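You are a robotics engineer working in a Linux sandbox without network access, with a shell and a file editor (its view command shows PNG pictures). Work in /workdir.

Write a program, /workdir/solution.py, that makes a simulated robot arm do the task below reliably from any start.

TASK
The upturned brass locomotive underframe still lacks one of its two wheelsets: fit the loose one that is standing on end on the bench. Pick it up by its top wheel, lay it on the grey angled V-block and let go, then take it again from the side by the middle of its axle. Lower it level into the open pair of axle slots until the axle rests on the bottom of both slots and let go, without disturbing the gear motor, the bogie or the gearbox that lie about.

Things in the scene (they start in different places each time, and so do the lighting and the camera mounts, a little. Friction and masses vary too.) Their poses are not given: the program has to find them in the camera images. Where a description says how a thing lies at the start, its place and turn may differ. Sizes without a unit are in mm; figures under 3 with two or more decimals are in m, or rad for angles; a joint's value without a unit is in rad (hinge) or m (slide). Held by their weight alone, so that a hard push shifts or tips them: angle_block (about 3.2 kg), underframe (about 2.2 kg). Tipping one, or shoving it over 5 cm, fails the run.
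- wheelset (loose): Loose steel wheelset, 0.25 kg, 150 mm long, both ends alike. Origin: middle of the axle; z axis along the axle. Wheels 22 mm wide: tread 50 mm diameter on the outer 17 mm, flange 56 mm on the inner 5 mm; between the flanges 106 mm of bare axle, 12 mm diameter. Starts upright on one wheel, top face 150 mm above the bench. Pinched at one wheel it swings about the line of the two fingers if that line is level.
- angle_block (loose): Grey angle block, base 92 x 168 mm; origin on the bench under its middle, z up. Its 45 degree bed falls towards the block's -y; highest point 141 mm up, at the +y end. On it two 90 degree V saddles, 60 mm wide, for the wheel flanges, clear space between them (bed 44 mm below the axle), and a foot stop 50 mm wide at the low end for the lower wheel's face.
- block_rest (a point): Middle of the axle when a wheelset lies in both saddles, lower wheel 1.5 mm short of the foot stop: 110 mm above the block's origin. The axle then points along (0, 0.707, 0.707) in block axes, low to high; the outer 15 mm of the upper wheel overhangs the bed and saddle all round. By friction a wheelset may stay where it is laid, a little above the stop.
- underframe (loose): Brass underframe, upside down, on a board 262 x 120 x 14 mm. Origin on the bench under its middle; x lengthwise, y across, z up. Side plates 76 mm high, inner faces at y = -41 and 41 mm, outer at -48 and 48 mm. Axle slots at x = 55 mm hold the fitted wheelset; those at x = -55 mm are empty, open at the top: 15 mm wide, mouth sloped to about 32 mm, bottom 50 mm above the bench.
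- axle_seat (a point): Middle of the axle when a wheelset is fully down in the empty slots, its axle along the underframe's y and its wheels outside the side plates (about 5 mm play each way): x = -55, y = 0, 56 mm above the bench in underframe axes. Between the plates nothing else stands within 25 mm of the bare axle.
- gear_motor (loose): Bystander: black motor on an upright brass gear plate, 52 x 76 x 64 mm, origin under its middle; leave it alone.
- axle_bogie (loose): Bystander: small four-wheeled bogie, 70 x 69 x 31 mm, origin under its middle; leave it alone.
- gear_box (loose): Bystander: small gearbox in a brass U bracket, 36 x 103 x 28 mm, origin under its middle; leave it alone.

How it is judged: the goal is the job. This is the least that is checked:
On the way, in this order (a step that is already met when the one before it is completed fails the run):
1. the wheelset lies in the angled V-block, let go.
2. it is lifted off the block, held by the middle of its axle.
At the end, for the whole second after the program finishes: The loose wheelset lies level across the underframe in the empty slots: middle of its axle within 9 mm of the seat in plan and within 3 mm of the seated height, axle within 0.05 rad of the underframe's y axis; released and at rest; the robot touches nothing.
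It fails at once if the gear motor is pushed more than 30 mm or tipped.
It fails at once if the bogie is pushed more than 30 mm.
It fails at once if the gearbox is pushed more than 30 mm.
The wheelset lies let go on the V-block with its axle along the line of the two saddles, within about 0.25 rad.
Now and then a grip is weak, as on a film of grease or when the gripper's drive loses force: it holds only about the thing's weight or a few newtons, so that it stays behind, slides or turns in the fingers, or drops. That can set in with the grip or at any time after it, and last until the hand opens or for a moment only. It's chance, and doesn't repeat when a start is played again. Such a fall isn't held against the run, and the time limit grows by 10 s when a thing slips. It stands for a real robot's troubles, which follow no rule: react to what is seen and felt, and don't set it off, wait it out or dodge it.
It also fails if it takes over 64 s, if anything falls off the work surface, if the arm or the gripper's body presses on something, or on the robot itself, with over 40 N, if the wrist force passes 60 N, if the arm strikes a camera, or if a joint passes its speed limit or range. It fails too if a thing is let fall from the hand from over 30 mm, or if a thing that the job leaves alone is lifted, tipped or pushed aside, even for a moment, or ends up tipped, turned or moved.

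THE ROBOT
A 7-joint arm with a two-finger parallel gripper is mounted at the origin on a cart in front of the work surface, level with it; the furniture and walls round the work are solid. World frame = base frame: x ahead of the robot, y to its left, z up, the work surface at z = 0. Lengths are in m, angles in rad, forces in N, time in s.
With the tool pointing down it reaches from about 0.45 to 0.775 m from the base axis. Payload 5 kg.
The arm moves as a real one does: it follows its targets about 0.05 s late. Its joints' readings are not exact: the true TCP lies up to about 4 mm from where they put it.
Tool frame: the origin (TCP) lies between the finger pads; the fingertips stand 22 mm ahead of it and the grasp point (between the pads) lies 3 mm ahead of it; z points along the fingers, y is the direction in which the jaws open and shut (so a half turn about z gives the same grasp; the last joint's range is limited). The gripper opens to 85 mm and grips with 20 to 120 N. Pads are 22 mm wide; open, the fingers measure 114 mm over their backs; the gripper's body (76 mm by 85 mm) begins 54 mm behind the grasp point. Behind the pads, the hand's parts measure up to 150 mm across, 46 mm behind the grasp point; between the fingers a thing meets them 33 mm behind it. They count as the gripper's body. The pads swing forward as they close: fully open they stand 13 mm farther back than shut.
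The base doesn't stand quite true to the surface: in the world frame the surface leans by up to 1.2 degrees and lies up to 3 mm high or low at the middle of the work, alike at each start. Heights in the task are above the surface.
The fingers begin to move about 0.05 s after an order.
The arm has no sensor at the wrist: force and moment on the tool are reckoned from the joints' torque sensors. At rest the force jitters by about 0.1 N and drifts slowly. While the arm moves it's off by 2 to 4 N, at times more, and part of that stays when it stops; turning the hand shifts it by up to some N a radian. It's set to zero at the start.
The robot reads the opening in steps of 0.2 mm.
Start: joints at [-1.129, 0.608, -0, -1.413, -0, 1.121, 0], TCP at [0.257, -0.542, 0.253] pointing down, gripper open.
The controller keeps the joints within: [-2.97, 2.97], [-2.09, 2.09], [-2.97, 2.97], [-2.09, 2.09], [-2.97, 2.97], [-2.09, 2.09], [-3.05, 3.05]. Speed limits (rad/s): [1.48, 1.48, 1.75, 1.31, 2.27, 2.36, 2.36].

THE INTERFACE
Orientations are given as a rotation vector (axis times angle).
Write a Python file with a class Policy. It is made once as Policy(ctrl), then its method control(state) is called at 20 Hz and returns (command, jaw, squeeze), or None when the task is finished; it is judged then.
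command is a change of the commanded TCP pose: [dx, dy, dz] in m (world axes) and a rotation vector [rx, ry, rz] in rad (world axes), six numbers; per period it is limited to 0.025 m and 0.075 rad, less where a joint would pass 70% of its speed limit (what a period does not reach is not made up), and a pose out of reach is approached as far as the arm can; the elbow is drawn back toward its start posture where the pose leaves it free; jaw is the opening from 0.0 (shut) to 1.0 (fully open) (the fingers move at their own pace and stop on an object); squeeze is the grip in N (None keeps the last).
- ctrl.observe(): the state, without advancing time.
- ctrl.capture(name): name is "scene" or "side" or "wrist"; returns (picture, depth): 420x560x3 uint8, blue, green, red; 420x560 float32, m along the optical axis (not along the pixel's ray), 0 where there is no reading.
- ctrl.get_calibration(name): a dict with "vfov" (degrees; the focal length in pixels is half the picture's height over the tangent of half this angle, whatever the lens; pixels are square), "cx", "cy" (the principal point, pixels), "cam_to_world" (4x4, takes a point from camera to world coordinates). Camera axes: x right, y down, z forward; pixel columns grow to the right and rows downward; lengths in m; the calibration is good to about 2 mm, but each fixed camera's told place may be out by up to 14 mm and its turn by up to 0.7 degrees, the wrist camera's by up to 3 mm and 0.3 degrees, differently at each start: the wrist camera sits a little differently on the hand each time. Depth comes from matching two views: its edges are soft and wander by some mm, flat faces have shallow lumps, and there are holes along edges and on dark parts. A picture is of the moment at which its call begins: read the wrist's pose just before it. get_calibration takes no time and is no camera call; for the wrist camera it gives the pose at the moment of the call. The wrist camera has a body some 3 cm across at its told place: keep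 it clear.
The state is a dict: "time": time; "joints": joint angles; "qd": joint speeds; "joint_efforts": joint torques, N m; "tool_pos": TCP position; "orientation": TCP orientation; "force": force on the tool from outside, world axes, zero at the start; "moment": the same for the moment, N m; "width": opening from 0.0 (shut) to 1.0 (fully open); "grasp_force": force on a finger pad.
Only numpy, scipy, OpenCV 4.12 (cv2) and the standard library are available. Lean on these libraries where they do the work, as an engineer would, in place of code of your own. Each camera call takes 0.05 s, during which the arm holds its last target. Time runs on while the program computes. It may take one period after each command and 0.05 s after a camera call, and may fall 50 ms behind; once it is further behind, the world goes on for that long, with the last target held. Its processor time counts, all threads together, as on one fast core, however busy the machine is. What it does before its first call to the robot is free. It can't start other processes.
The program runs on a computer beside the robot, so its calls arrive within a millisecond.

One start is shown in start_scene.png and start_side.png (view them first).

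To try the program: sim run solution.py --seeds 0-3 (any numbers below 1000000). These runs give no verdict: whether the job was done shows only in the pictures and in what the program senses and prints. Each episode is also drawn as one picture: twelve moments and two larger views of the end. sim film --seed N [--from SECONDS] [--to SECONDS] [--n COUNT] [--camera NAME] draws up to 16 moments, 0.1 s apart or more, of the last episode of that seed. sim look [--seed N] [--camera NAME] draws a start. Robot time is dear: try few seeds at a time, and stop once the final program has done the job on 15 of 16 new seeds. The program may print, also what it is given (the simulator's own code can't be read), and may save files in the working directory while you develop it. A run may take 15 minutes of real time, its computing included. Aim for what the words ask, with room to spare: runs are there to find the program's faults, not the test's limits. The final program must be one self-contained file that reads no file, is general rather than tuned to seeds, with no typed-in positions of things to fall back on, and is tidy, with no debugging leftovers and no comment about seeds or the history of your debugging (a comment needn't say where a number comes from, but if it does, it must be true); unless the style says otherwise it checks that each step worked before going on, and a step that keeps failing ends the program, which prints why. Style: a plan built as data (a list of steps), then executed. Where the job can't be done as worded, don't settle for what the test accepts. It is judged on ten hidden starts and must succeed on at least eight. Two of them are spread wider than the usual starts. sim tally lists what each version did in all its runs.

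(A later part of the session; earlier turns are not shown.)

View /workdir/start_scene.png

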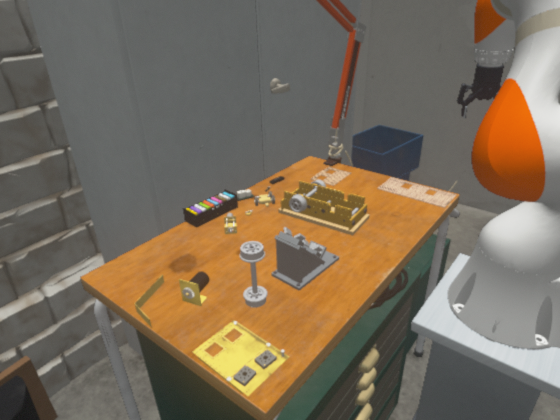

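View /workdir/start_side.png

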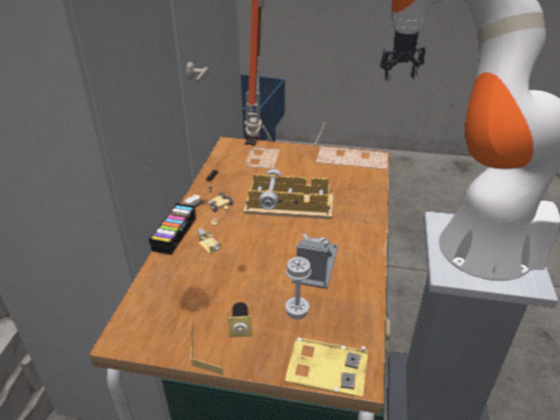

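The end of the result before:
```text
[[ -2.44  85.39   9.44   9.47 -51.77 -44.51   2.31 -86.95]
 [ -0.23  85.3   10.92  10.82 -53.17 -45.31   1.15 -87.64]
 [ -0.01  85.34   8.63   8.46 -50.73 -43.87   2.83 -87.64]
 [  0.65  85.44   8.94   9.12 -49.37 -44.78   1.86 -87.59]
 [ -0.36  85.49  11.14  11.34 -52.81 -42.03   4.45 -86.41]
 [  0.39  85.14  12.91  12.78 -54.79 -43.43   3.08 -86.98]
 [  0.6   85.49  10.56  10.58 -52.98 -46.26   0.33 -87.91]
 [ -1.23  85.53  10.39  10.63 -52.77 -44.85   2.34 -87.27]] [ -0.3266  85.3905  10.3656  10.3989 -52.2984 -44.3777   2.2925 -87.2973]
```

```bash
cd /workdir; cat > solution.py <<'E'
"""Fit the loose wheelset into the underframe, regripping it on the angled V-block.

The job is a list of steps (at the end of the file), which Policy executes. Every step checks
its own result. When a handling step fails, the wheelset is looked for again and the plan goes
on from where it is found. Things are located by fitting solid models to depth points.

Lengths are in mm, angles in rad, forces in N; poses are 4x4 matrices.
"""
from collections import Counter, namedtuple
from itertools import product

import cv2
import numpy as np
from scipy import ndimage
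from scipy.optimize import least_squares
from scipy.spatial import cKDTree
from scipy.spatial.transform import Rotation

X, Y, Z = np.eye(3)
PERIOD = 0.05

# Arm: for each joint, its distance from the one before and its axis.
LINKS = [(0, Z), (360, Y), (0, Z), (420, -Y), (0, Z), (400, Y), (0, Z)]
SHOULDER = 360 * Z
WRIST_TO_TCP = 277.3
WRIST_REACH = (420, 805)
JOINT_SPEEDS = 0.6 * np.array([1.48, 1.48, 1.75, 1.31, 2.27, 2.36, 2.36])
MAX_TWIST = 2.3
TRAVEL_SPEED, APPROACH_SPEED, TOUCH_SPEED, TURN_SPEED = 380, 110, 8, 1.2
CLEARANCE = 14
CLUTTER_HEIGHT = 66
BUMP_FORCE, TOUCH_FORCE = 20, 5

# Hand.
OPEN = 85.0
SQUEEZE = 100
PAD_HALF_WIDTH = 11
KNUCKLE_Z = -44.2       # tool z of the rear face of the open finger's last link

# Wheelset and grips.
HALF_LENGTH, FLANGE_INNER, FLANGE_OUTER = 75, 53, 58
AXLE_R, TREAD_R, FLANGE_R = 6, 25, 28
WHEEL_GRIP_Z = 7.5      # tool z of the top face: the pads stay within the block's overhang
AXLE_GRIP_Z = 8         # tool z of the axle
AXLE_JAW = 34

# Fixtures, in their own axes.
BED_ALONG = np.array([0, 1, 1]) / np.sqrt(2)
BED_NORMAL = np.array([0, -1, 1]) / np.sqrt(2)
Site = namedtuple("Site", "middle axis up hover")
SITES = {
    "block": Site(np.array([0, 0, 110.0]), BED_ALONG, BED_NORMAL, 40),
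    "frame": Site(np.array([-55, 0, 56.0]), Y, Z, 64),
}

MAX_FAILURES = 4


class StepFailed(Exception):
    """A step did not have its intended result."""


# ---------------------------------------------------------------- poses

def pose(position=(0, 0, 0), rotation=np.eye(3)):
    result = np.eye(4)
    result[:3, :3], result[:3, 3] = rotation, position
    return result


def turn(rotvec):
    return Rotation.from_rotvec(rotvec).as_matrix()


def unit(vector):
    return vector / np.linalg.norm(vector, axis=-1, keepdims=True)


def angle_between(a, b):
    return np.arctan2(np.linalg.norm(np.cross(a, b)), a @ b)


def swing(a, b):
    """Rotation vector of the least turn that takes direction a to direction b."""
    axis = np.cross(a, b)
    return axis / max(np.linalg.norm(axis), 1e-12) * angle_between(a, b)


def toward(axis, direction):
    return axis if axis @ direction >= 0 else -axis


def to_world(frame, points):
    return points @ frame[:3, :3].T + frame[:3, 3]


def to_local(frame, points):
    return (points - frame[:3, 3]) @ frame[:3, :3]


def shifted(frame, offset):
    return pose(frame[:3, 3] + offset, frame[:3, :3])


def axle_pose(middle, axis):
    return pose(middle, turn(swing(Z, toward(axis, Z))))


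def tool_axes(z, x):
    y = unit(np.cross(z, x))
    return np.column_stack([np.cross(y, z), y, z])


def pose_change(start, end):
    rotvec = Rotation.from_matrix(end[:3, :3] @ start[:3, :3].T).as_rotvec()
    return np.r_[end[:3, 3] - start[:3, 3], rotvec]


# ---------------------------------------------------------------- solid models

def overlap(*distances):
    """Signed distance to the intersection of slabs or cylinders that meet at right angles."""
    stack = np.array(distances)
    return np.sqrt((np.maximum(stack, 0) ** 2).sum(0)) + np.minimum(stack.max(0), 0)


def slab(value, low, high):
    return np.abs(value - (low + high) / 2) - (high - low) / 2


def wheelset_solid(points):
    radial, axial = np.hypot(points[..., 0], points[..., 1]), np.abs(points[..., 2])
    return np.minimum.reduce([
        overlap(radial - AXLE_R, axial - HALF_LENGTH),
        overlap(radial - TREAD_R, slab(axial, FLANGE_INNER, HALF_LENGTH)),
        overlap(radial - FLANGE_R, slab(axial, FLANGE_INNER, FLANGE_OUTER))])


def block_solid(points):
    x, y, z = np.abs(points[..., 0]), points[..., 1], points[..., 2]
    along = (points - SITES["block"].middle) @ BED_ALONG
    above = (points - SITES["block"].middle) @ BED_NORMAL
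    saddles = np.minimum(slab(along, -66, -38), slab(along, 32, 60))
    cheeks = np.maximum.reduce([(above - x) / np.sqrt(2) + FLANGE_R,
                                (above + x - 6) / np.sqrt(2), x - 27, -50 - above])
    return np.minimum.reduce([
        overlap(x - 46, np.abs(y) - 84, slab(z, -20, 10)),                  # base
        np.maximum.reduce([x - 36, y - 73, above + 46, -z, -85 - along]),   # wedge
        overlap(x - 38, slab(along, -85, 58), slab(above, -52, -44)),       # bed
        overlap(x - 30, saddles, slab(above, -50, -32)),
        overlap(cheeks, saddles),
        overlap(x - 25, slab(along, -84.5, -76.5), slab(above, -50, -10))])  # foot stop


def frame_solid(points):
    x, y, z = points[..., 0], np.abs(points[..., 1]), points[..., 2]
    plates = overlap(np.abs(x) - 116, slab(y, 41.5, 48), slab(z, 0, 76))
    slots = overlap(np.abs(x + 55) - 7.5, 50 - z)
    spacer_x = np.minimum(np.abs(x), np.abs(np.abs(x) - 94))
    return np.minimum.reduce([
        overlap(np.abs(x) - 131, y - 60, slab(z, -20, 14)),                 # board
        np.maximum(plates, -slots),
        overlap(np.abs(x - 55) - 18, slab(y, 39.5, 48), slab(z, 44, 79)),   # fitted axle boxes
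        overlap(slab(np.abs(x), 115, 120), y - 59, slab(z, 0, 48)),         # end beams
        overlap(np.hypot(spacer_x, z - 31) - 4.5, y - 44),                  # spacers
        wheelset_solid(np.stack([x - 55, z - 56, y], -1))])


def hand_solid(points, width):
    """Envelope of the fingers and the gripper's body in tool axes, at the given opening."""
    x, y, z = np.abs(points[..., 0]), np.abs(points[..., 1]) - width / 2, points[..., 2]
    tip = 22 - 13 * (width / OPEN) ** 2.4
    return np.minimum.reduce([
        overlap(x - PAD_HALF_WIDTH, slab(y, 0, 14.5), slab(z, -60, tip)),
        overlap(x - 19, slab(y, -25, 52), slab(z, -90, tip - 38)),
        overlap(x - 38, y + width / 2 - 43, slab(z, -200, -51))])


def hand_spheres(width):
    """Spheres (x, y, z, radius) in tool axes round the fingers, the body and the camera."""
    finger = [(0, width / 2 + 7, 9, 15), (0, width / 2 + 12, -20, 20), (0, 48, -60, 28)]
    mirrored = [(x, -y, z, r) for x, y, z, r in finger]
    return np.array(finger + mirrored + [(0, 0, -95, 52), (67, 11, -120, 28)])


def wheelset_spheres(wheelset):
    """Spheres (x, y, z, radius) along the axle and round the rims of a wheelset."""
    rims = [(18 * np.cos(a), 18 * np.sin(a), z) for a in np.arange(8) * np.pi / 4 for z in (-64, 64)]
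    centres = to_world(wheelset, np.array(rims + [(0, 0, z) for z in (-36, -12, 12, 36)]))
    return np.c_[centres, np.full(len(centres), 12)]


class Tabulated:
    """A solid's signed distance, sampled once on a grid so that it is quick to evaluate."""
    CELL = 1.5

    def __init__(self, solid, low, high):
        self.low = np.array(low, float)
        axes = [np.arange(a, b, self.CELL, dtype=np.float32) for a, b in zip(low, high)]
        self.table = solid(np.stack(np.meshgrid(*axes, indexing="ij"), -1)).astype(np.float32)

    def __call__(self, points):
        cells = np.moveaxis((points - self.low) / self.CELL, -1, 0)
        return ndimage.map_coordinates(self.table, cells, float, order=1, mode="nearest")


# ---------------------------------------------------------------- perception

def depth_points(depth, calibration):
    """World points of a depth picture, without the smeared ones along edges."""
    depth = depth * 1000
    focal = depth.shape[0] / 2 / np.tan(np.radians(calibration["vfov"]) / 2)
    depth = cv2.medianBlur(depth, 3)
    step = cv2.morphologyEx(depth, cv2.MORPH_GRADIENT, np.ones((3, 3), np.uint8))
    usable = (depth > 0) & (depth < 2200) & (step < 1 + 7 * depth / focal)
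    rows, columns = np.nonzero(usable)
    rays = np.c_[(columns - calibration["cx"]) / focal, (rows - calibration["cy"]) / focal,
                 np.ones(len(rows))]
    camera = np.array(calibration["cam_to_world"])
    return to_world(pose(camera[:3, 3] * 1000, camera[:3, :3]), rays * depth[usable][:, None])


def thinned(points, cell):
    """One point for each occupied cube of the given size."""
    keys = np.floor(points / cell).astype(np.int64) @ np.array([1, 1 << 16, 1 << 32])
    _, cube, count = np.unique(keys, return_inverse=True, return_counts=True)
    return np.column_stack([np.bincount(cube, column) for column in points.T]) / count[:, None]


def some(points, count):
    return points[np.random.default_rng(0).permutation(len(points))[:count]]


def within_reach(points):
    radius = np.hypot(points[:, 0], points[:, 1])
    return points[(points[:, 0] > 250) & (radius < 860) & (np.abs(points[:, 2] - 70) < 125)]


def fit_bench(points):
    """Pose whose xy plane is the work surface."""
    near = some(points[np.abs(points[:, 2]) < 45], 1500)
    if len(near) < 200:
        raise StepFailed("the bench is not in view")
    terms = np.c_[near[:, :2] / 1000, np.ones(len(near))]
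    plane = [0, 0, np.median(near[:, 2])]
    for scale in (4, 1):
        plane = least_squares(lambda c: terms @ c - near[:, 2], plane, lambda c: terms.copy(),
                              loss="cauchy", f_scale=scale, ftol=1e-4).x
    return pose(plane[2] * Z, turn(swing(Z, np.r_[-plane[:2] / 1000, 1])))


def densest(points, radius, what):
    """Middle, in plan, of the fullest disc of the given radius."""
    if len(points) < 10:
        raise StepFailed(f"the {what} is not in view")
    tree = cKDTree(some(points[:, :2], 600))
    middle = tree.data[np.argmax(tree.query_ball_point(tree.data, radius, return_length=True))]
    for _ in range(3):
        middle = tree.data[tree.query_ball_point(middle, radius)].mean(0)
    return np.r_[middle, 0]


def best_guesses(solid, guesses, points, tolerance, count=1):
    """Those of the guessed poses that put most points near the solid's surface."""
    guesses = np.array(guesses)
    local = (some(points, 350) - guesses[:, None, :3, 3]) @ guesses[:, :3, :3]
    score = np.exp(-(solid(local) / tolerance) ** 2).sum(1)
    return guesses[np.argsort(-score)[:count]]


def guesses_round(centre, reach, spacing, yaws):
    offsets = np.arange(-reach, reach + 1, spacing)
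    turns = [turn(yaw * Z) for yaw in yaws]
    return [centre @ pose((x, y, 0), r) for x, y, r in product(offsets, offsets, turns)]


def fit_solid(solid, guess, points, gates, bench_points=np.empty((0, 3))):
    """Refine a pose so that the points lie on the solid and the bench points on its xy plane."""
    weights = np.array([1, 1, 1, 1 / 70, 1 / 70, 1 / 70])

    def change(values):
        return pose(values[:3], turn((values * weights)[3:]))

    for gate in gates:
        local, ground = to_local(guess, points), to_local(guess, bench_points)
        local = some(local[np.abs(solid(local)) < gate], 1200)

        def misfit(values):
            moved = change(values)
            return np.r_[solid(to_local(moved, local)), to_local(moved, ground)[:, 2], 0.3 * values]

        guess = guess @ change(least_squares(misfit, np.zeros(6), loss="soft_l1", f_scale=gate / 4,
                                             x_scale=gate, ftol=1e-3, max_nfev=12).x)
    return guess


def on_surface(solid, frame, points, tolerance=2):
    local = to_local(frame, points)
    return local[np.abs(solid(local)) < tolerance]


def shows_wheelset(wheelset, points):
    """Whether the points round a wheelset's pose are many, and nearly all on its surface."""
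    seen = len(on_surface(wheelset_solid, wheelset, points))
    return seen > 150 and seen > 0.75 * len(on_surface(wheelset_solid, wheelset, points, 8))


def search_wheelset(points, eye):
    """Pose of a wheelset that lies anyhow among points seen from eye, or None."""
    if len(points) < 150:
        return None
    first, second = points[np.random.default_rng(0).integers(len(points), size=(2, 12000))]
    apart = np.abs(np.linalg.norm(first - second, axis=1) - 128) < 16
    first, second = first[apart][:700], second[apart][:700]
    if not len(first):
        return None
    axis, middle = unit(first - second), (first + second) / 2
    side = unit(np.cross(axis, eye - middle))
    facing = np.cross(side, axis)
    guesses = [pose(m, r) for m, r in
               zip(middle - 0.85 * TREAD_R * facing, np.stack([facing, side, axis], -1))]
    fits = [fit_solid(wheelset_solid, guess, points, (14, 6, 3))
            for guess in best_guesses(wheelset_solid, guesses, points, 5, 4)]
    best = max(fits, key=lambda fit: len(on_surface(wheelset_solid, fit, points)))
    return best if shows_wheelset(best, points) else None


def camera_error(points):
    """Shift of the wrist camera's points, from those (in tool axes) on the open fingers."""
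    def median(values):
        if len(values) < 15:
            raise StepFailed("the fingers are not in view")
        return np.median(values)

    points = points[points[:, 2] < 30]
    error = np.zeros(3)
    for _ in range(3):
        x, y, z = (points - error).T
        pads = np.abs(z + 13) < 11
        faces = pads & (np.abs(x) < 5) & (np.abs(np.abs(y) - OPEN / 2) < 6)
        sides = pads & (x > 5) & (np.abs(np.abs(y) - OPEN / 2 - 3.5) < 2)
        knuckle = (np.abs(x - 3.5) < 2.5) & (np.abs(y - 57) < 3) & (np.abs(z - KNUCKLE_Z) < 6)
        error += [median(x[sides]) - PAD_HALF_WIDTH,
                  (median(y[faces & (y > 0)]) + median(y[faces & (y < 0)])) / 2,
                  median(z[knuckle]) - KNUCKLE_Z]
    return error


# ---------------------------------------------------------------- paths

def wrist_of(tool):
    return tool[:3, 3] - WRIST_TO_TCP * tool[:3, 2] - SHOULDER


def bearing(tool):
    wrist = wrist_of(tool)
    return np.arctan2(wrist[1], wrist[0])


def coordinates(tool):
    """Position, tilt and heading; the heading does not wrap within the last joint's range."""
    tilt = swing(-Z, tool[:3, 2])
    x = turn(-tilt) @ tool[:3, 0]
    twist = (np.arctan2(x[1], x[0]) - bearing(tool) + np.pi) % (2 * np.pi) - np.pi
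    return np.r_[tool[:3, 3], tilt[:2], bearing(tool) + twist]


def tool_poses(path):
    """Poses for rows of coordinates."""
    tilt = Rotation.from_rotvec(np.c_[path[:, 3:5], np.zeros(len(path))])
    heading = Rotation.from_rotvec(path[:, 5:] * Z) * Rotation.from_rotvec(np.pi * X)
    poses = np.tile(np.eye(4), (len(path), 1, 1))
    poses[:, :3, :3], poses[:, :3, 3] = (tilt * heading).as_matrix(), path[:, :3]
    return poses


def twist_of(tool):
    return abs(coordinates(tool)[5] - bearing(tool))


def reachable(tool):
    return (WRIST_REACH[0] < np.linalg.norm(wrist_of(tool)) < WRIST_REACH[1]
            and twist_of(tool) < MAX_TWIST and tool[2, 2] < -0.4)


def smooth_path(corners, speed):
    """Coordinates for each period of a move along straight legs with blended corners."""
    corners = np.array(corners)
    legs = np.diff(corners, axis=0)
    times = np.r_[0, np.cumsum(np.maximum(np.linalg.norm(legs[:, :3], axis=1) / speed,
                                          np.linalg.norm(legs[:, 3:], axis=1) / TURN_SPEED))]
    blend = 4 if speed > APPROACH_SPEED else 2
    ticks = np.arange(-blend, np.ceil(times[-1] / PERIOD) + blend + 1) * PERIOD
    path = np.column_stack([np.interp(ticks, times, column) for column in corners.T])
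    window = np.hanning(2 * blend + 3)
    return ndimage.convolve1d(path, window / window.sum(), axis=0, mode="nearest")


def joint_speed_share(joints, change):
    """Share of the allowed joint speeds needed to make a change of tool pose in one period."""
    frame, axes, origins = np.eye(4), [], []
    for (length, axis), angle in zip(LINKS, joints):
        frame = frame @ pose(length * Z, turn(angle * axis))
        axes.append(frame[:3, :3] @ axis)
        origins.append(frame[:3, 3])
    levers = to_world(frame, WRIST_TO_TCP * Z) - np.array(origins)
    jacobian = np.c_[np.cross(axes, levers) / 1000, axes].T
    motion = np.linalg.lstsq(jacobian, np.r_[change[:3] / 1000, change[3:]], rcond=0.01)[0]
    return np.max(np.abs(motion) / (JOINT_SPEEDS * PERIOD))


# ---------------------------------------------------------------- robot

class Robot:
    """Cameras and guarded motions. Motions are generators of one pose change per period."""

    def __init__(self, ctrl):
        self.ctrl = ctrl
        self.state = ctrl.observe()
        self.target = self.tool
        self.jaw = OPEN
        self.grip_width = None
        self.camera_error = np.zeros(3)

    @property
    def tool(self):
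        return pose(np.array(self.state["tool_pos"]) * 1000, turn(self.state["orientation"]))

    @property
    def width(self):
        return max(self.state["width"], 0) * OPEN

    @property
    def force(self):
        return np.array(self.state["force"])

    def points(self, camera):
        calibration = self.ctrl.get_calibration(camera)
        return depth_points(self.ctrl.capture(camera)[1], calibration)

    def look(self):
        """What the wrist camera sees of the work, without the hand."""
        local = to_local(self.tool, thinned(self.points("wrist")[::2], 2.5)) - self.camera_error
        points = to_world(self.tool, local[hand_solid(local, self.width) > 2.5])
        return points[points[:, 2] > -30]

    def wait(self, periods):
        for _ in range(periods):
            yield np.zeros(6)

    def step_to(self, target):
        change, self.target = pose_change(self.target, target), target
        yield change
        if self.grip_width is not None and self.width < AXLE_R:
            self.grip_width = None
            raise StepFailed("the wheelset slipped out of the fingers")

    def follow(self, path):
        """Run along a path within the joints' speeds; on a bump, back off and fail."""
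        rest, progress, trail = self.force, 0.0, [self.target]
        ticks = np.arange(len(path))

        def pose_at(tick):
            return tool_poses(np.array([[np.interp(tick, ticks, column) for column in path.T]]))[0]

        while progress < ticks[-1]:
            wanted = pose_change(self.target, pose_at(progress + 1))
            progress += 1 / np.clip(joint_speed_share(self.state["joints"], wanted), 1, 5)
            trail.append(pose_at(progress))
            yield from self.step_to(trail[-1])
            if np.linalg.norm(self.force - rest) > BUMP_FORCE:
                for target in trail[-2:-7:-1]:
                    yield from self.step_to(target)
                raise StepFailed("the hand bumped into something")
        yield from self.wait(2)

    def move(self, goal, path=None):
        """Go to a pose in free space, straight unless a path is given."""
        for _ in range(3):
            if path is None:
                path = smooth_path([coordinates(self.target), coordinates(goal)], APPROACH_SPEED)
            yield from self.follow(path)
            error = pose_change(self.tool, goal)
            if np.linalg.norm(error[:3]) < 0.5 and np.linalg.norm(error[3:]) < 0.005:
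                return
            yield from self.wait(2)
            self.target, path = self.tool, None
        raise StepFailed("the arm did not reach its goal")

    def touch(self, direction, distance):
        """Creep along a direction until something resists; return whether it did."""
        forces = [self.force @ direction]
        for _ in range(int(distance / (TOUCH_SPEED * PERIOD))):
            yield from self.step_to(shifted(self.target, direction * TOUCH_SPEED * PERIOD))
            forces.append(self.force @ direction)
            if np.median(forces) - forces[-1] > TOUCH_FORCE:
                yield from self.step_to(shifted(self.target, -direction * TOUCH_SPEED * PERIOD))
                return True
        return False

    def set_jaw(self, opening):
        """Move the fingers and wait until they have stopped."""
        self.jaw, self.grip_width = opening, None
        yield from self.wait(2)
        for _ in range(20):
            before = self.width
            yield from self.wait(1)
            if abs(self.width - before) < 0.3:
                break


# ---------------------------------------------------------------- the job

class Job:
    """What is known of the scene, and the actions of which the plan is made."""

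    def __init__(self, ctrl):
        self.solids = {"block": Tabulated(block_solid, (-120, -160, -9), (120, 160, 215)),
                       "frame": Tabulated(frame_solid, (-201, -150, -9), (201, 150, 160))}
        self.robot = Robot(ctrl)
        self.bench = np.eye(4)
        self.fixtures = {}
        self.backgrounds = {}
        self.wheelset = None    # last known pose in the world
        self.held = None        # pose in the tool frame while it is gripped
        self.free_spot = None

    # ---- knowledge

    def site(self, name):
        """Where a wheelset belongs in a fixture, in world axes."""
        site, fixture = SITES[name], self.fixtures[name]
        return Site(to_world(fixture, site.middle), fixture[:3, :3] @ site.axis,
                    fixture[:3, :3] @ site.up, site.hover)

    def lies_in(self, name, along, across, angle):
        site = self.site(name)
        offset = self.wheelset[:3, 3] - site.middle
        return (abs(offset @ site.axis) < along
                and np.linalg.norm(np.cross(offset, site.axis)) < across
                and angle_between(toward(self.wheelset[:3, 2], site.axis), site.axis) < angle)

    def held_by_wheel(self):
        return self.robot.grip_width > TREAD_R

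    def heights(self, points):
        return to_local(self.bench, points)[..., 2]

    def fixture_distance(self, points):
        return np.minimum.reduce([self.solids[name](to_local(fixture, points))
                                  for name, fixture in self.fixtures.items()])

    def loose_points(self, points, margin=3):
        points = points[self.heights(points) > 6]
        return points[self.fixture_distance(points) > margin]

    def refit_fixture(self, name, points, gates):
        solid, guess = self.solids[name], self.fixtures[name]
        points = points[np.linalg.norm(points - guess[:3, 3], axis=1) < 220]
        low = self.heights(points) < 6
        ground = some(points[low], 250)
        fixture = fit_solid(solid, guess, points[~low], gates, ground)
        seen = len(on_surface(solid, fixture, points[~low]))
        if seen < 200 or seen < 0.7 * len(on_surface(solid, fixture, points[~low], 8)):
            raise StepFailed(f"what is seen does not match the {name}")
        self.fixtures[name] = fixture

    def without_wheelset(self, points):
        return points[wheelset_solid(to_local(self.wheelset, points)) > 5]

    def refit_wheelset(self, points):
        """Update the wheelset's pose from points that show it at or near the known one."""
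        points = self.loose_points(points)
        points = points[np.linalg.norm(points - self.wheelset[:3, 3], axis=1) < 160]
        wheelset = fit_solid(wheelset_solid, self.wheelset, points, (12, 5, 2.5))
        if not shows_wheelset(wheelset, points):
            eye = to_world(self.robot.tool, hand_spheres(OPEN)[-1, :3])
            wheelset = search_wheelset(points, eye)
        if wheelset is None:
            raise StepFailed("the wheelset is not seen where it should be")
        self.wheelset = wheelset

    def refit_held(self, points):
        self.wheelset = self.robot.tool @ self.held
        self.refit_wheelset(points)
        self.held = np.linalg.inv(self.robot.tool) @ self.wheelset

    # ---- choosing poses and paths

    def travel(self, goal):
        """Go to a pose over the lowest arch that keeps the hand and its load clear."""
        spheres = hand_spheres(max(self.robot.jaw, self.robot.width))
        if self.held is not None:
            spheres = np.r_[spheres, wheelset_spheres(self.held)]
        start, end = coordinates(self.robot.target), coordinates(goal)
        for height in np.arange(min(start[2], end[2], 360), 380, 15):
            over = [np.r_[corner[:2], max(corner[2], height), corner[3:]] for corner in (start, end)]
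            path = smooth_path([start, *over, end], TRAVEL_SPEED)
            centres = np.array([to_world(tool, spheres[:, :3]) for tool in tool_poses(path)])
            distances = [self.fixture_distance(centres)]
            if self.held is None:
                distances.append(wheelset_solid(to_local(self.wheelset, centres)))
            gaps = (np.array(distances) - spheres[:, 3]).min(2)
            needed = np.minimum(gaps[:, [0, -1]].min(1) - 1, CLEARANCE)
            away = np.minimum(*(np.linalg.norm((centres - centres[i])[..., :2], axis=2)
                                for i in (0, -1))) > CLEARANCE
            low = self.heights(centres) - spheres[:, 3] < CLUTTER_HEIGHT + CLEARANCE
            if np.all(gaps.min(1) >= needed) and not np.any(away & low):
                break
        yield from self.robot.move(goal, path)

    def view_from_above(self, point, height):
        """Bring the wrist camera over a point, with the TCP at a height; return what it sees."""
        outward = unit(point * [1, 1, 0])
        radius = np.clip(point @ outward, 450, 730)
        yield from self.travel(pose(radius * outward + height * Z, tool_axes(-Z, outward)))
        return self.robot.look()

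    def wheel_grip(self):
        """From above, with the jaws so turned that their line is not level on the block."""
        up = toward(self.wheelset[:3, 2], Z)
        position = self.wheelset[:3, 3] + (HALF_LENGTH + WHEEL_GRIP_Z) * up
        return pose(position, tool_axes(-up, toward(self.fixtures["block"][:3, 0], X)))

    def axle_grip(self, obstacles, standoff):
        """The squarest grip on the middle of the axle that is within reach and clear."""
        middle, axis = self.wheelset[:3, 3], self.wheelset[:3, 2]
        axis = toward(axis, -Z if abs(axis[2]) > 0.3 else middle + np.cross(middle, Z) / 2)
        square = tool_axes(unit(axis * axis[2] - Z), axis)
        obstacles = obstacles[np.linalg.norm(obstacles - middle, axis=1) < 170]
        options = product((0, np.pi), np.radians([0, 12, -12, 24, -24, 36, -36, 48, -48]),
                          np.radians([0, 7, -7, 14, -14, 21, -21]))
        for flip, roll, lean in sorted(options, key=lambda o: o[0] / 10 + abs(o[1]) + abs(o[2])):
            axes = square @ turn(roll * X) @ turn(lean * Y) @ turn(flip * Z)
            grip = pose(middle - AXLE_GRIP_Z * axes[:, 2], axes)
            if (reachable(grip) and reachable(grip @ pose(-standoff * Z))
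                    and np.sum(hand_solid(to_local(grip, obstacles), AXLE_JAW) < 2) < 4):
                return grip
        raise StepFailed("the middle of the axle cannot be reached")

    def placing_pose(self, name):
        """Tool pose that puts the wheelset, as it sits in the hand, into a fixture."""
        site = self.site(name)
        if self.held_by_wheel():
            squares = [tool_axes(-site.axis, toward(self.fixtures[name][:3, 0], X))]
        else:
            first = -site.axis if name == "block" else toward(site.axis, self.robot.tool[:3, 0])
            squares = [turn(roll * site.axis) @ tool_axes(-site.up, x)
                       for roll in (0, 0.12, -0.12, 0.24, -0.24) for x in (first, -first)]
        middle = site.middle + (1.0 if name == "block" else 0) * site.axis
        for square in squares:
            axes = turn(swing(toward(square @ self.held[:3, 2], site.axis), site.axis)) @ square
            tool = pose(middle - axes @ self.held[:3, 3], axes)
            if reachable(tool) and reachable(shifted(tool, site.hover * site.up)):
                return tool
        raise StepFailed(f"the {name} cannot be reached with this grip")

    # ---- actions: looking

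    def calibrate(self):
        yield from self.robot.wait(1)
        self.robot.camera_error = camera_error(to_local(self.robot.tool, self.robot.points("wrist")))

    def fixed_view(self, camera):
        """Points above the bench seen by a fixed camera, with z as height above the bench."""
        points = within_reach(self.robot.points(camera))
        points = to_local(fit_bench(points), points)
        return thinned(points[(points[:, 2] > 16) & (points[:, 2] < 180)], 4)

    def survey(self):
        """Rough poses of the three things, told apart by their heights."""
        yield from self.robot.wait(1)
        views = {camera: self.fixed_view(camera) for camera in ("scene", "side")}
        points = np.vstack(list(views.values()))
        self.free_spot = densest(points[np.abs(points[:, 2] - 152) < 8], 30, "wheelset")
        self.wheelset = pose(self.free_spot + HALF_LENGTH * Z)
        self.backgrounds = {camera: view[np.hypot(*(view - self.free_spot).T[:2]) > 45]
                            for camera, view in views.items()}
        points = np.vstack(list(self.backgrounds.values()))
        for name, low, high, radius, reach in (("block", 100, 145, 50, 75), ("frame", 55, 90, 130, 30)):
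            middle = densest(points[slab(points[:, 2], low, high) < 0], radius, name)
            near = points[np.hypot(*(points - middle).T[:2]) < 150]
            guesses = guesses_round(pose(middle), reach, 15, np.arange(18) * np.pi / 9)
            if name == "block":
                guesses = [g for g in guesses if np.linalg.norm(to_local(g, middle) - 65 * Y) < 25]
            solid = self.solids[name]
            guesses = [finer for guess in best_guesses(solid, guesses, near, 10, 4)
                       for finer in guesses_round(guess, 6, 6, np.linspace(-0.16, 0.16, 5))]
            self.fixtures[name] = best_guesses(solid, guesses, near, 6)[0]
            points = points[solid(to_local(self.fixtures[name], points)) > 20]

    def inspect_fixture(self, name, height):
        points = yield from self.view_from_above(self.fixtures[name][:3, 3], height)
        self.bench = fit_bench(points)
        rough = self.fixtures[name]
        raised = points[(self.heights(points) > 18)
                        & (self.solids[name](to_local(rough, points)) < 45)]
        yaws = [flip + yaw for flip in (0, np.pi) for yaw in np.linspace(-0.2, 0.2, 5)]
        guesses = guesses_round(self.bench @ pose(rough[:3, 3] * [1, 1, 0], rough[:3, :3]), 24, 8, yaws)
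        guess = best_guesses(self.solids[name], guesses, raised, 5)[0]
        self.fixtures[name] = best_guesses(
            self.solids[name], guesses_round(guess, 6, 3, (-0.04, 0, 0.04)), raised, 2.5)[0]
        self.refit_fixture(name, points, (8, 4, 2.5))

    def inspect_standing(self):
        points = yield from self.view_from_above(self.wheelset[:3, 3], 205)
        self.bench = fit_bench(points)
        local = to_local(self.bench, points)
        top = densest(local[np.abs(local[:, 2] - 2 * HALF_LENGTH) < 4], 32, "top wheel")
        self.wheelset = self.bench @ pose(top + HALF_LENGTH * Z)
        self.refit_wheelset(points)
        top = self.wheelset[:3, 3] + HALF_LENGTH * toward(self.wheelset[:3, 2], Z)
        self.wheelset = pose(top - HALF_LENGTH * self.bench[:3, 2], self.bench[:3, :3])

    def inspect_on_block(self):
        yield from self.travel(self.axle_grip(np.empty((0, 3)), 60) @ pose(-60 * Z))
        points = self.robot.look()
        self.refit_fixture("block", self.without_wheelset(points), (8, 4, 2.5))
        self.refit_wheelset(points)
        if not self.lies_in("block", 10, 5, 0.1):
            raise StepFailed("the wheelset does not lie in both saddles")

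    def inspect_seated(self):
        yield from self.robot.wait(1)
        points = self.robot.look()
        self.refit_fixture("frame", self.without_wheelset(points), (5, 2.5))
        self.refit_wheelset(points)
        if not self.lies_in("frame", 7, 2.8, 0.04):
            raise StepFailed("the axle is not down in both slots")

    # ---- actions: handling

    def close_on(self, grip, diameter):
        yield from self.robot.move(grip)
        yield from self.robot.set_jaw(0)
        if abs(self.robot.width - diameter) > 3:
            raise StepFailed(f"the fingers closed to {self.robot.width:.0f} mm, not {diameter} mm")
        self.robot.grip_width = self.robot.width
        self.held = np.linalg.inv(self.robot.tool) @ self.wheelset

    def grip_wheel(self):
        grip = self.wheel_grip()
        yield from self.robot.move(grip @ pose(-15 * Z))
        yield from self.close_on(grip, 2 * TREAD_R)

    def grip_axle(self):
        grip = self.axle_grip(self.without_wheelset(self.robot.look()), 55)
        self.robot.jaw = AXLE_JAW
        yield from self.travel(grip @ pose(-55 * Z))
        yield from self.close_on(grip, 2 * AXLE_R)

    def lift(self):
        """Raise the wheelset a little; if it does not keep its place in the hand, put it back."""
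        start, before = self.robot.target, self.held
        up = self.site("block").up if self.lies_in("block", 15, 10, 0.3) else Z
        yield from self.robot.move(shifted(start, 15 * up))
        self.refit_held(self.robot.look())
        moved = np.linalg.norm(self.held[:3, 3] - before[:3, 3])
        turned = angle_between(toward(self.held[:3, 2], before[:3, 2]), before[:3, 2])
        if moved > 5 or turned > 0.08:
            yield from self.robot.move(shifted(start, 3 * up))
            yield from self.release()
            raise StepFailed("the wheelset shifted in the fingers")

    def carry(self, name):
        """Hold the wheelset over a fixture, lined up from one picture that shows them both."""
        for _ in range(3):
            site, aimed = self.site(name), self.placing_pose(name)
            yield from self.travel(shifted(aimed, site.hover * site.up))
            points = self.robot.look()
            self.refit_held(points)
            self.refit_fixture(name, self.without_wheelset(points), (6, 2.5))
            if name == "frame" and np.linalg.norm(self.held[:2, 3]) > 15:
                raise StepFailed("the axle slid along in the fingers")
            error = pose_change(aimed, self.placing_pose(name))
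            if np.linalg.norm(error[:3]) < 10 and np.linalg.norm(error[3:]) < 0.06:
                return
        raise StepFailed("the wheelset keeps shifting in the fingers")

    def lower(self, name):
        """Go down into a fixture until the wheelset is felt to rest at the expected depth."""
        site, goal = self.site(name), self.placing_pose(name)
        corners = [self.robot.target] + [shifted(goal, h * site.up) for h in (site.hover - 5, 4)]
        yield from self.robot.move(
            corners[-1], smooth_path([coordinates(corner) for corner in corners], APPROACH_SPEED / 2))
        if not (yield from self.robot.touch(-site.up, 9)):
            raise StepFailed(f"the wheelset was not felt to rest in the {name}")

    def release(self):
        """Open the fingers and draw the hand straight back."""
        by_wheel = self.robot.width > AXLE_JAW + 5
        opening = 70 if by_wheel else AXLE_JAW
        if self.held is not None:
            self.wheelset, self.held = self.robot.tool @ self.held, None
        yield from self.robot.set_jaw(opening)
        if self.robot.width < opening - 4:
            raise StepFailed("the fingers did not open")
        yield from self.robot.move(self.robot.target @ pose(-(25 if by_wheel else 65) * Z))
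        self.robot.jaw = OPEN

    # ---- actions: recovery

    def free_hand(self):
        """Put down what is still held, on the block or else on the bench, and let go."""
        yield from self.robot.wait(4)
        if self.robot.grip_width is None:
            if self.held is not None:
                self.wheelset, self.held = self.robot.tool @ self.held, None
        else:
            try:
                yield from self.carry("block")
                yield from self.lower("block")
            except StepFailed:
                if self.robot.grip_width is not None:
                    yield from self.lower_to_bench()
        yield from self.release()

    def lower_to_bench(self):
        tool = self.robot.tool
        axis = toward(tool[:3, :3] @ self.held[:3, 2], Z)
        upright = self.held_by_wheel() or axis[2] > 0.9
        axes = turn(swing(axis, Z if upright else axis * [1, 1, 0])) @ tool[:3, :3]
        middle = to_world(self.bench, self.free_spot + (HALF_LENGTH if upright else FLANGE_R) * Z)
        yield from self.travel(pose(middle - axes @ self.held[:3, 3] + 12 * Z, axes))
        yield from self.robot.touch(-Z, 20)

    def find_wheelset(self):
        """Look where the fixed cameras see something new; return the plan from there on."""
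        yield from self.view_from_above(self.wheelset[:3, 3], 270)
        novel = []
        for camera, background in self.backgrounds.items():
            view = self.fixed_view(camera)
            novel.append(view[cKDTree(background).query(view, distance_upper_bound=10)[0] > 9])
        novel = np.vstack(novel)
        spots = [densest(novel, 85, "wheelset")] if len(novel) > 40 else []
        for spot in spots + [self.wheelset[:3, 3]] + [self.site(name).middle for name in SITES]:
            points = yield from self.view_from_above(spot, 250)
            self.bench = fit_bench(points)
            self.wheelset = pose(spot * [1, 1, 0] + HALF_LENGTH * Z)
            try:
                self.refit_wheelset(points)
            except StepFailed:
                continue
            return
        raise StepFailed("the wheelset is nowhere to be seen")


# ---------------------------------------------------------------- the plan

Step = namedtuple("Step", "name action arguments", defaults=[()])

LOOK_ROUND = [
    Step("calibrate the wrist camera on the fingers", Job.calibrate),
    Step("survey the bench", Job.survey),
    Step("measure the underframe", Job.inspect_fixture, ("frame", 240)),
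    Step("measure the block", Job.inspect_fixture, ("block", 225)),
]
TAKE_BY_WHEEL = [
    Step("measure the standing wheelset", Job.inspect_standing),
    Step("grip the top wheel", Job.grip_wheel),
    Step("lift by the wheel", Job.lift),
]
TAKE_FALLEN = [
    Step("grip the fallen wheelset's axle", Job.grip_axle),
    Step("lift the fallen wheelset", Job.lift),
]
LAY_ON_BLOCK = [
    Step("carry to the block", Job.carry, ("block",)),
    Step("lower into the saddles", Job.lower, ("block",)),
    Step("let go on the block", Job.release),
]
TAKE_FROM_BLOCK = [
    Step("check the wheelset on the block", Job.inspect_on_block),
    Step("grip the middle of the axle", Job.grip_axle),
    Step("lift off the block", Job.lift),
]
FIT_IN_FRAME = [
    Step("carry to the underframe", Job.carry, ("frame",)),
    Step("lower into the slots", Job.lower, ("frame",)),
    Step("let go in the slots", Job.release),
    Step("check the seated wheelset", Job.inspect_seated),
]
RECOVER = [
    Step("free the hand", Job.free_hand),
    Step("find the wheelset again", Job.find_wheelset),
]
PLAN = LOOK_ROUND + TAKE_BY_WHEEL + LAY_ON_BLOCK + TAKE_FROM_BLOCK + FIT_IN_FRAME


def remaining_plan(job, regripped):
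    """The steps still to do, given where the wheelset has been found."""
    if abs(job.wheelset[2, 2]) > 0.97:
        return TAKE_BY_WHEEL + LAY_ON_BLOCK + TAKE_FROM_BLOCK + FIT_IN_FRAME
    if job.lies_in("block", 10, 5, 0.1):
        return TAKE_FROM_BLOCK + FIT_IN_FRAME
    if not regripped:
        return TAKE_FALLEN + LAY_ON_BLOCK + TAKE_FROM_BLOCK + FIT_IN_FRAME
    return [] if job.lies_in("frame", 7, 2.8, 0.04) else TAKE_FALLEN + FIT_IN_FRAME


def execute(job, plan):
    """Run the steps in turn, yielding one pose change per period."""
    failures, done = Counter(), set()
    while plan:
        step = plan[0]
        try:
            yield from step.action(job, *step.arguments)
        except StepFailed as reason:
            failures[step] += 1
            print(f"Could not {step.name}: {reason}.")
            if failures[step] >= MAX_FAILURES:
                print(f"Giving up: that step has failed {MAX_FAILURES} times.")
                return
            if step not in LOOK_ROUND + RECOVER:
                plan = RECOVER
            continue
        done.add(step)
        plan = remaining_plan(job, TAKE_FROM_BLOCK[-1] in done) if step is RECOVER[-1] else plan[1:]
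    print("The wheelset is seated in the underframe.")


class Policy:
    def __init__(self, ctrl):
        cv2.setNumThreads(1)
        self.job = Job(ctrl)
        self.changes = execute(self.job, PLAN)

    def control(self, state):
        robot = self.job.robot
        robot.state = state
        change = next(self.changes, None)
        if change is None:
            return None
        return np.r_[change[:3] / 1000, change[3:]], robot.jaw / OPEN, SQUEEZE
E
cat > off.py <<'E'
import pickle,glob,time,numpy as np, solution as S
np.set_printoptions(precision=2,suppress=True,linewidth=150)
class C:
    def observe(s): return s.d['st']
    def get_calibration(s,n): return s.d[n][0]
    def capture(s,n): return s.d[n][1:]
def d(T): return np.r_[T[:3,3],np.degrees(np.arctan2(T[1,0],T[0,0])),np.degrees(T[:2,2])]
c=C();J=None
for f in sorted(glob.glob('d/p*'))[::-1]:
    c.d=pickle.load(open(f,'rb'));t=time.time()
    J=J or S.Job(c);t1=time.process_time()
    list(J.calibrate());list(J.survey())
    print(round(time.process_time()-t1,2),J.robot.camera_error,J.free_spot,d(J.fixtures['block'])[[0,1,3]],d(J.fixtures['frame'])[[0,1,3]])
out,log=pickle.load(open('d/w.pkl','rb'))
def use(i): c.d={'st':out[i][0],'wrist':out[i][1:]};J.robot.state=out[i][0]
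J.travel=lambda g:iter(())
for i,n in((1,'frame'),(2,'frame'),(3,'block'),(5,'block')):
    use(i);t=time.process_time()
    if i in(1,3): list(J.inspect_fixture(n,200))
    else: J.refit_fixture(n,J.robot.look(),(6,2.5))
    print(n,d(J.fixtures[n]),time.process_time()-t);P=J.robot.look();P=P[J.heights(P)>6]
    print([len(S.on_surface(J.solids[n],J.fixtures[n],P,t)) for t in(1,2,8)])
    T=J.fixtures[n]
    for k in range(5):
        J.fixtures[n]=S.shifted(T,np.random.uniform(-4,4,3));J.refit_fixture(n,J.robot.look(),(6,2.5));print('   ',d(J.fixtures[n])-d(T))
use(4);list(J.inspect_standing());print(d(J.wheelset))
E
python3 off.py
```

```text
0.4 [-0.47 -1.24 -0.64] [579.7  363.11   0.  ] [578.11 -20.95 -30.83] [ 510.86 -254.27   10.83]
0.39 [-0.44  0.59 -2.13] [423.71 264.27   0.  ] [ 552.64  269.51 -170.83] [ 606.02 -186.93  -10.83]
0.42 [1.83 0.4  0.73] [622.23 218.27   0.  ] [550.96   0.81 -15.42] [ 626.45 -201.78   -4.58]
0.38 [ 0.24 -0.34  2.2 ] [534.81 238.69   0.  ] [455.11  25.79   0.  ] [ 530.42 -151.04   10.83]
0.41 [-1.97  0.65 -0.68] [433.08 186.29   0.  ] [547.66  43.32  10.83] [ 559.85 -253.12   10.83]
0.39 [-2.46 -0.05  0.05] [534.17 317.93   0.  ] [531.59  96.3   15.42] [ 580.67 -139.6    10.83]
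0.37 [-0.13 -0.23 -1.19] [624.2  309.83   0.  ] [ 419.34  262.62 -160.  ] [ 626.85 -169.19   -4.58]
0.38 [-1.54 -2.43 -0.39] [517.77 253.84   0.  ] [628.47  23.84   9.17] [ 483.38 -206.79   -4.58]
frame [ 476.51 -202.74    0.18   -5.6     0.63    0.26] 0.28614812999999995
[5487, 5987, 6034]
    [-0.    0.23 -0.01 -0.1   0.01  0.01]
    [ 0.01  0.02 -0.01 -0.01 -0.01  0.01]
    [ 0.   -0.01 -0.01 -0.    0.    0.01]
    [ 0.05 -0.03 -0.    0.   -0.    0.01]
    [ 0.05  0.07 -0.03  0.08 -0.02 -0.01]
frame [ 477.65 -202.56   -0.03   -5.75    0.49    0.14] 0.11097948699999982
[7010, 7347, 7446]
    [ 0.02  0.01  0.    0.01 -0.   -0.01]
    [ 0.02  0.01 -0.01  0.01 -0.   -0.01]
    [-0.03  0.03 -0.01  0.03 -0.01 -0.03]
    [-0.   -0.01  0.01 -0.    0.    0.01]
    [ 0.03  0.01  0.   -0.01  0.    0.  ]
block [611.34  27.1   -2.39   4.55   0.69   0.25] 0.22625541299999874
[3343, 3562, 3623]
    [ 0.02 -0.01 -0.    0.   -0.01  0.01]
    [-0.   -0.    0.01  0.    0.    0.01]
    [ 0.02 -0.01  0.01  0.   -0.02  0.01]
    [ 0.01 -0.01  0.01  0.   -0.01  0.01]
    [-0.11 -0.02  0.02 -0.03 -0.01 -0.  ]
block [612.48  27.94  -0.6    4.81   0.74   0.12] 0.11278127799999993
[3196, 3348, 3388]
    [-0.07  0.04  0.02 -0.02  0.02 -0.01]
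    [-0.06  0.04  0.01 -0.02  0.01 -0.02]
    [-0.05  0.03  0.02 -0.02  0.01 -0.01]
    [-0.03  0.02  0.01 -0.    0.02 -0.01]
    [-0.04  0.01  0.01 -0.    0.02 -0.  ]
[515.2  256.85  70.55  -0.     0.71   0.33]
```

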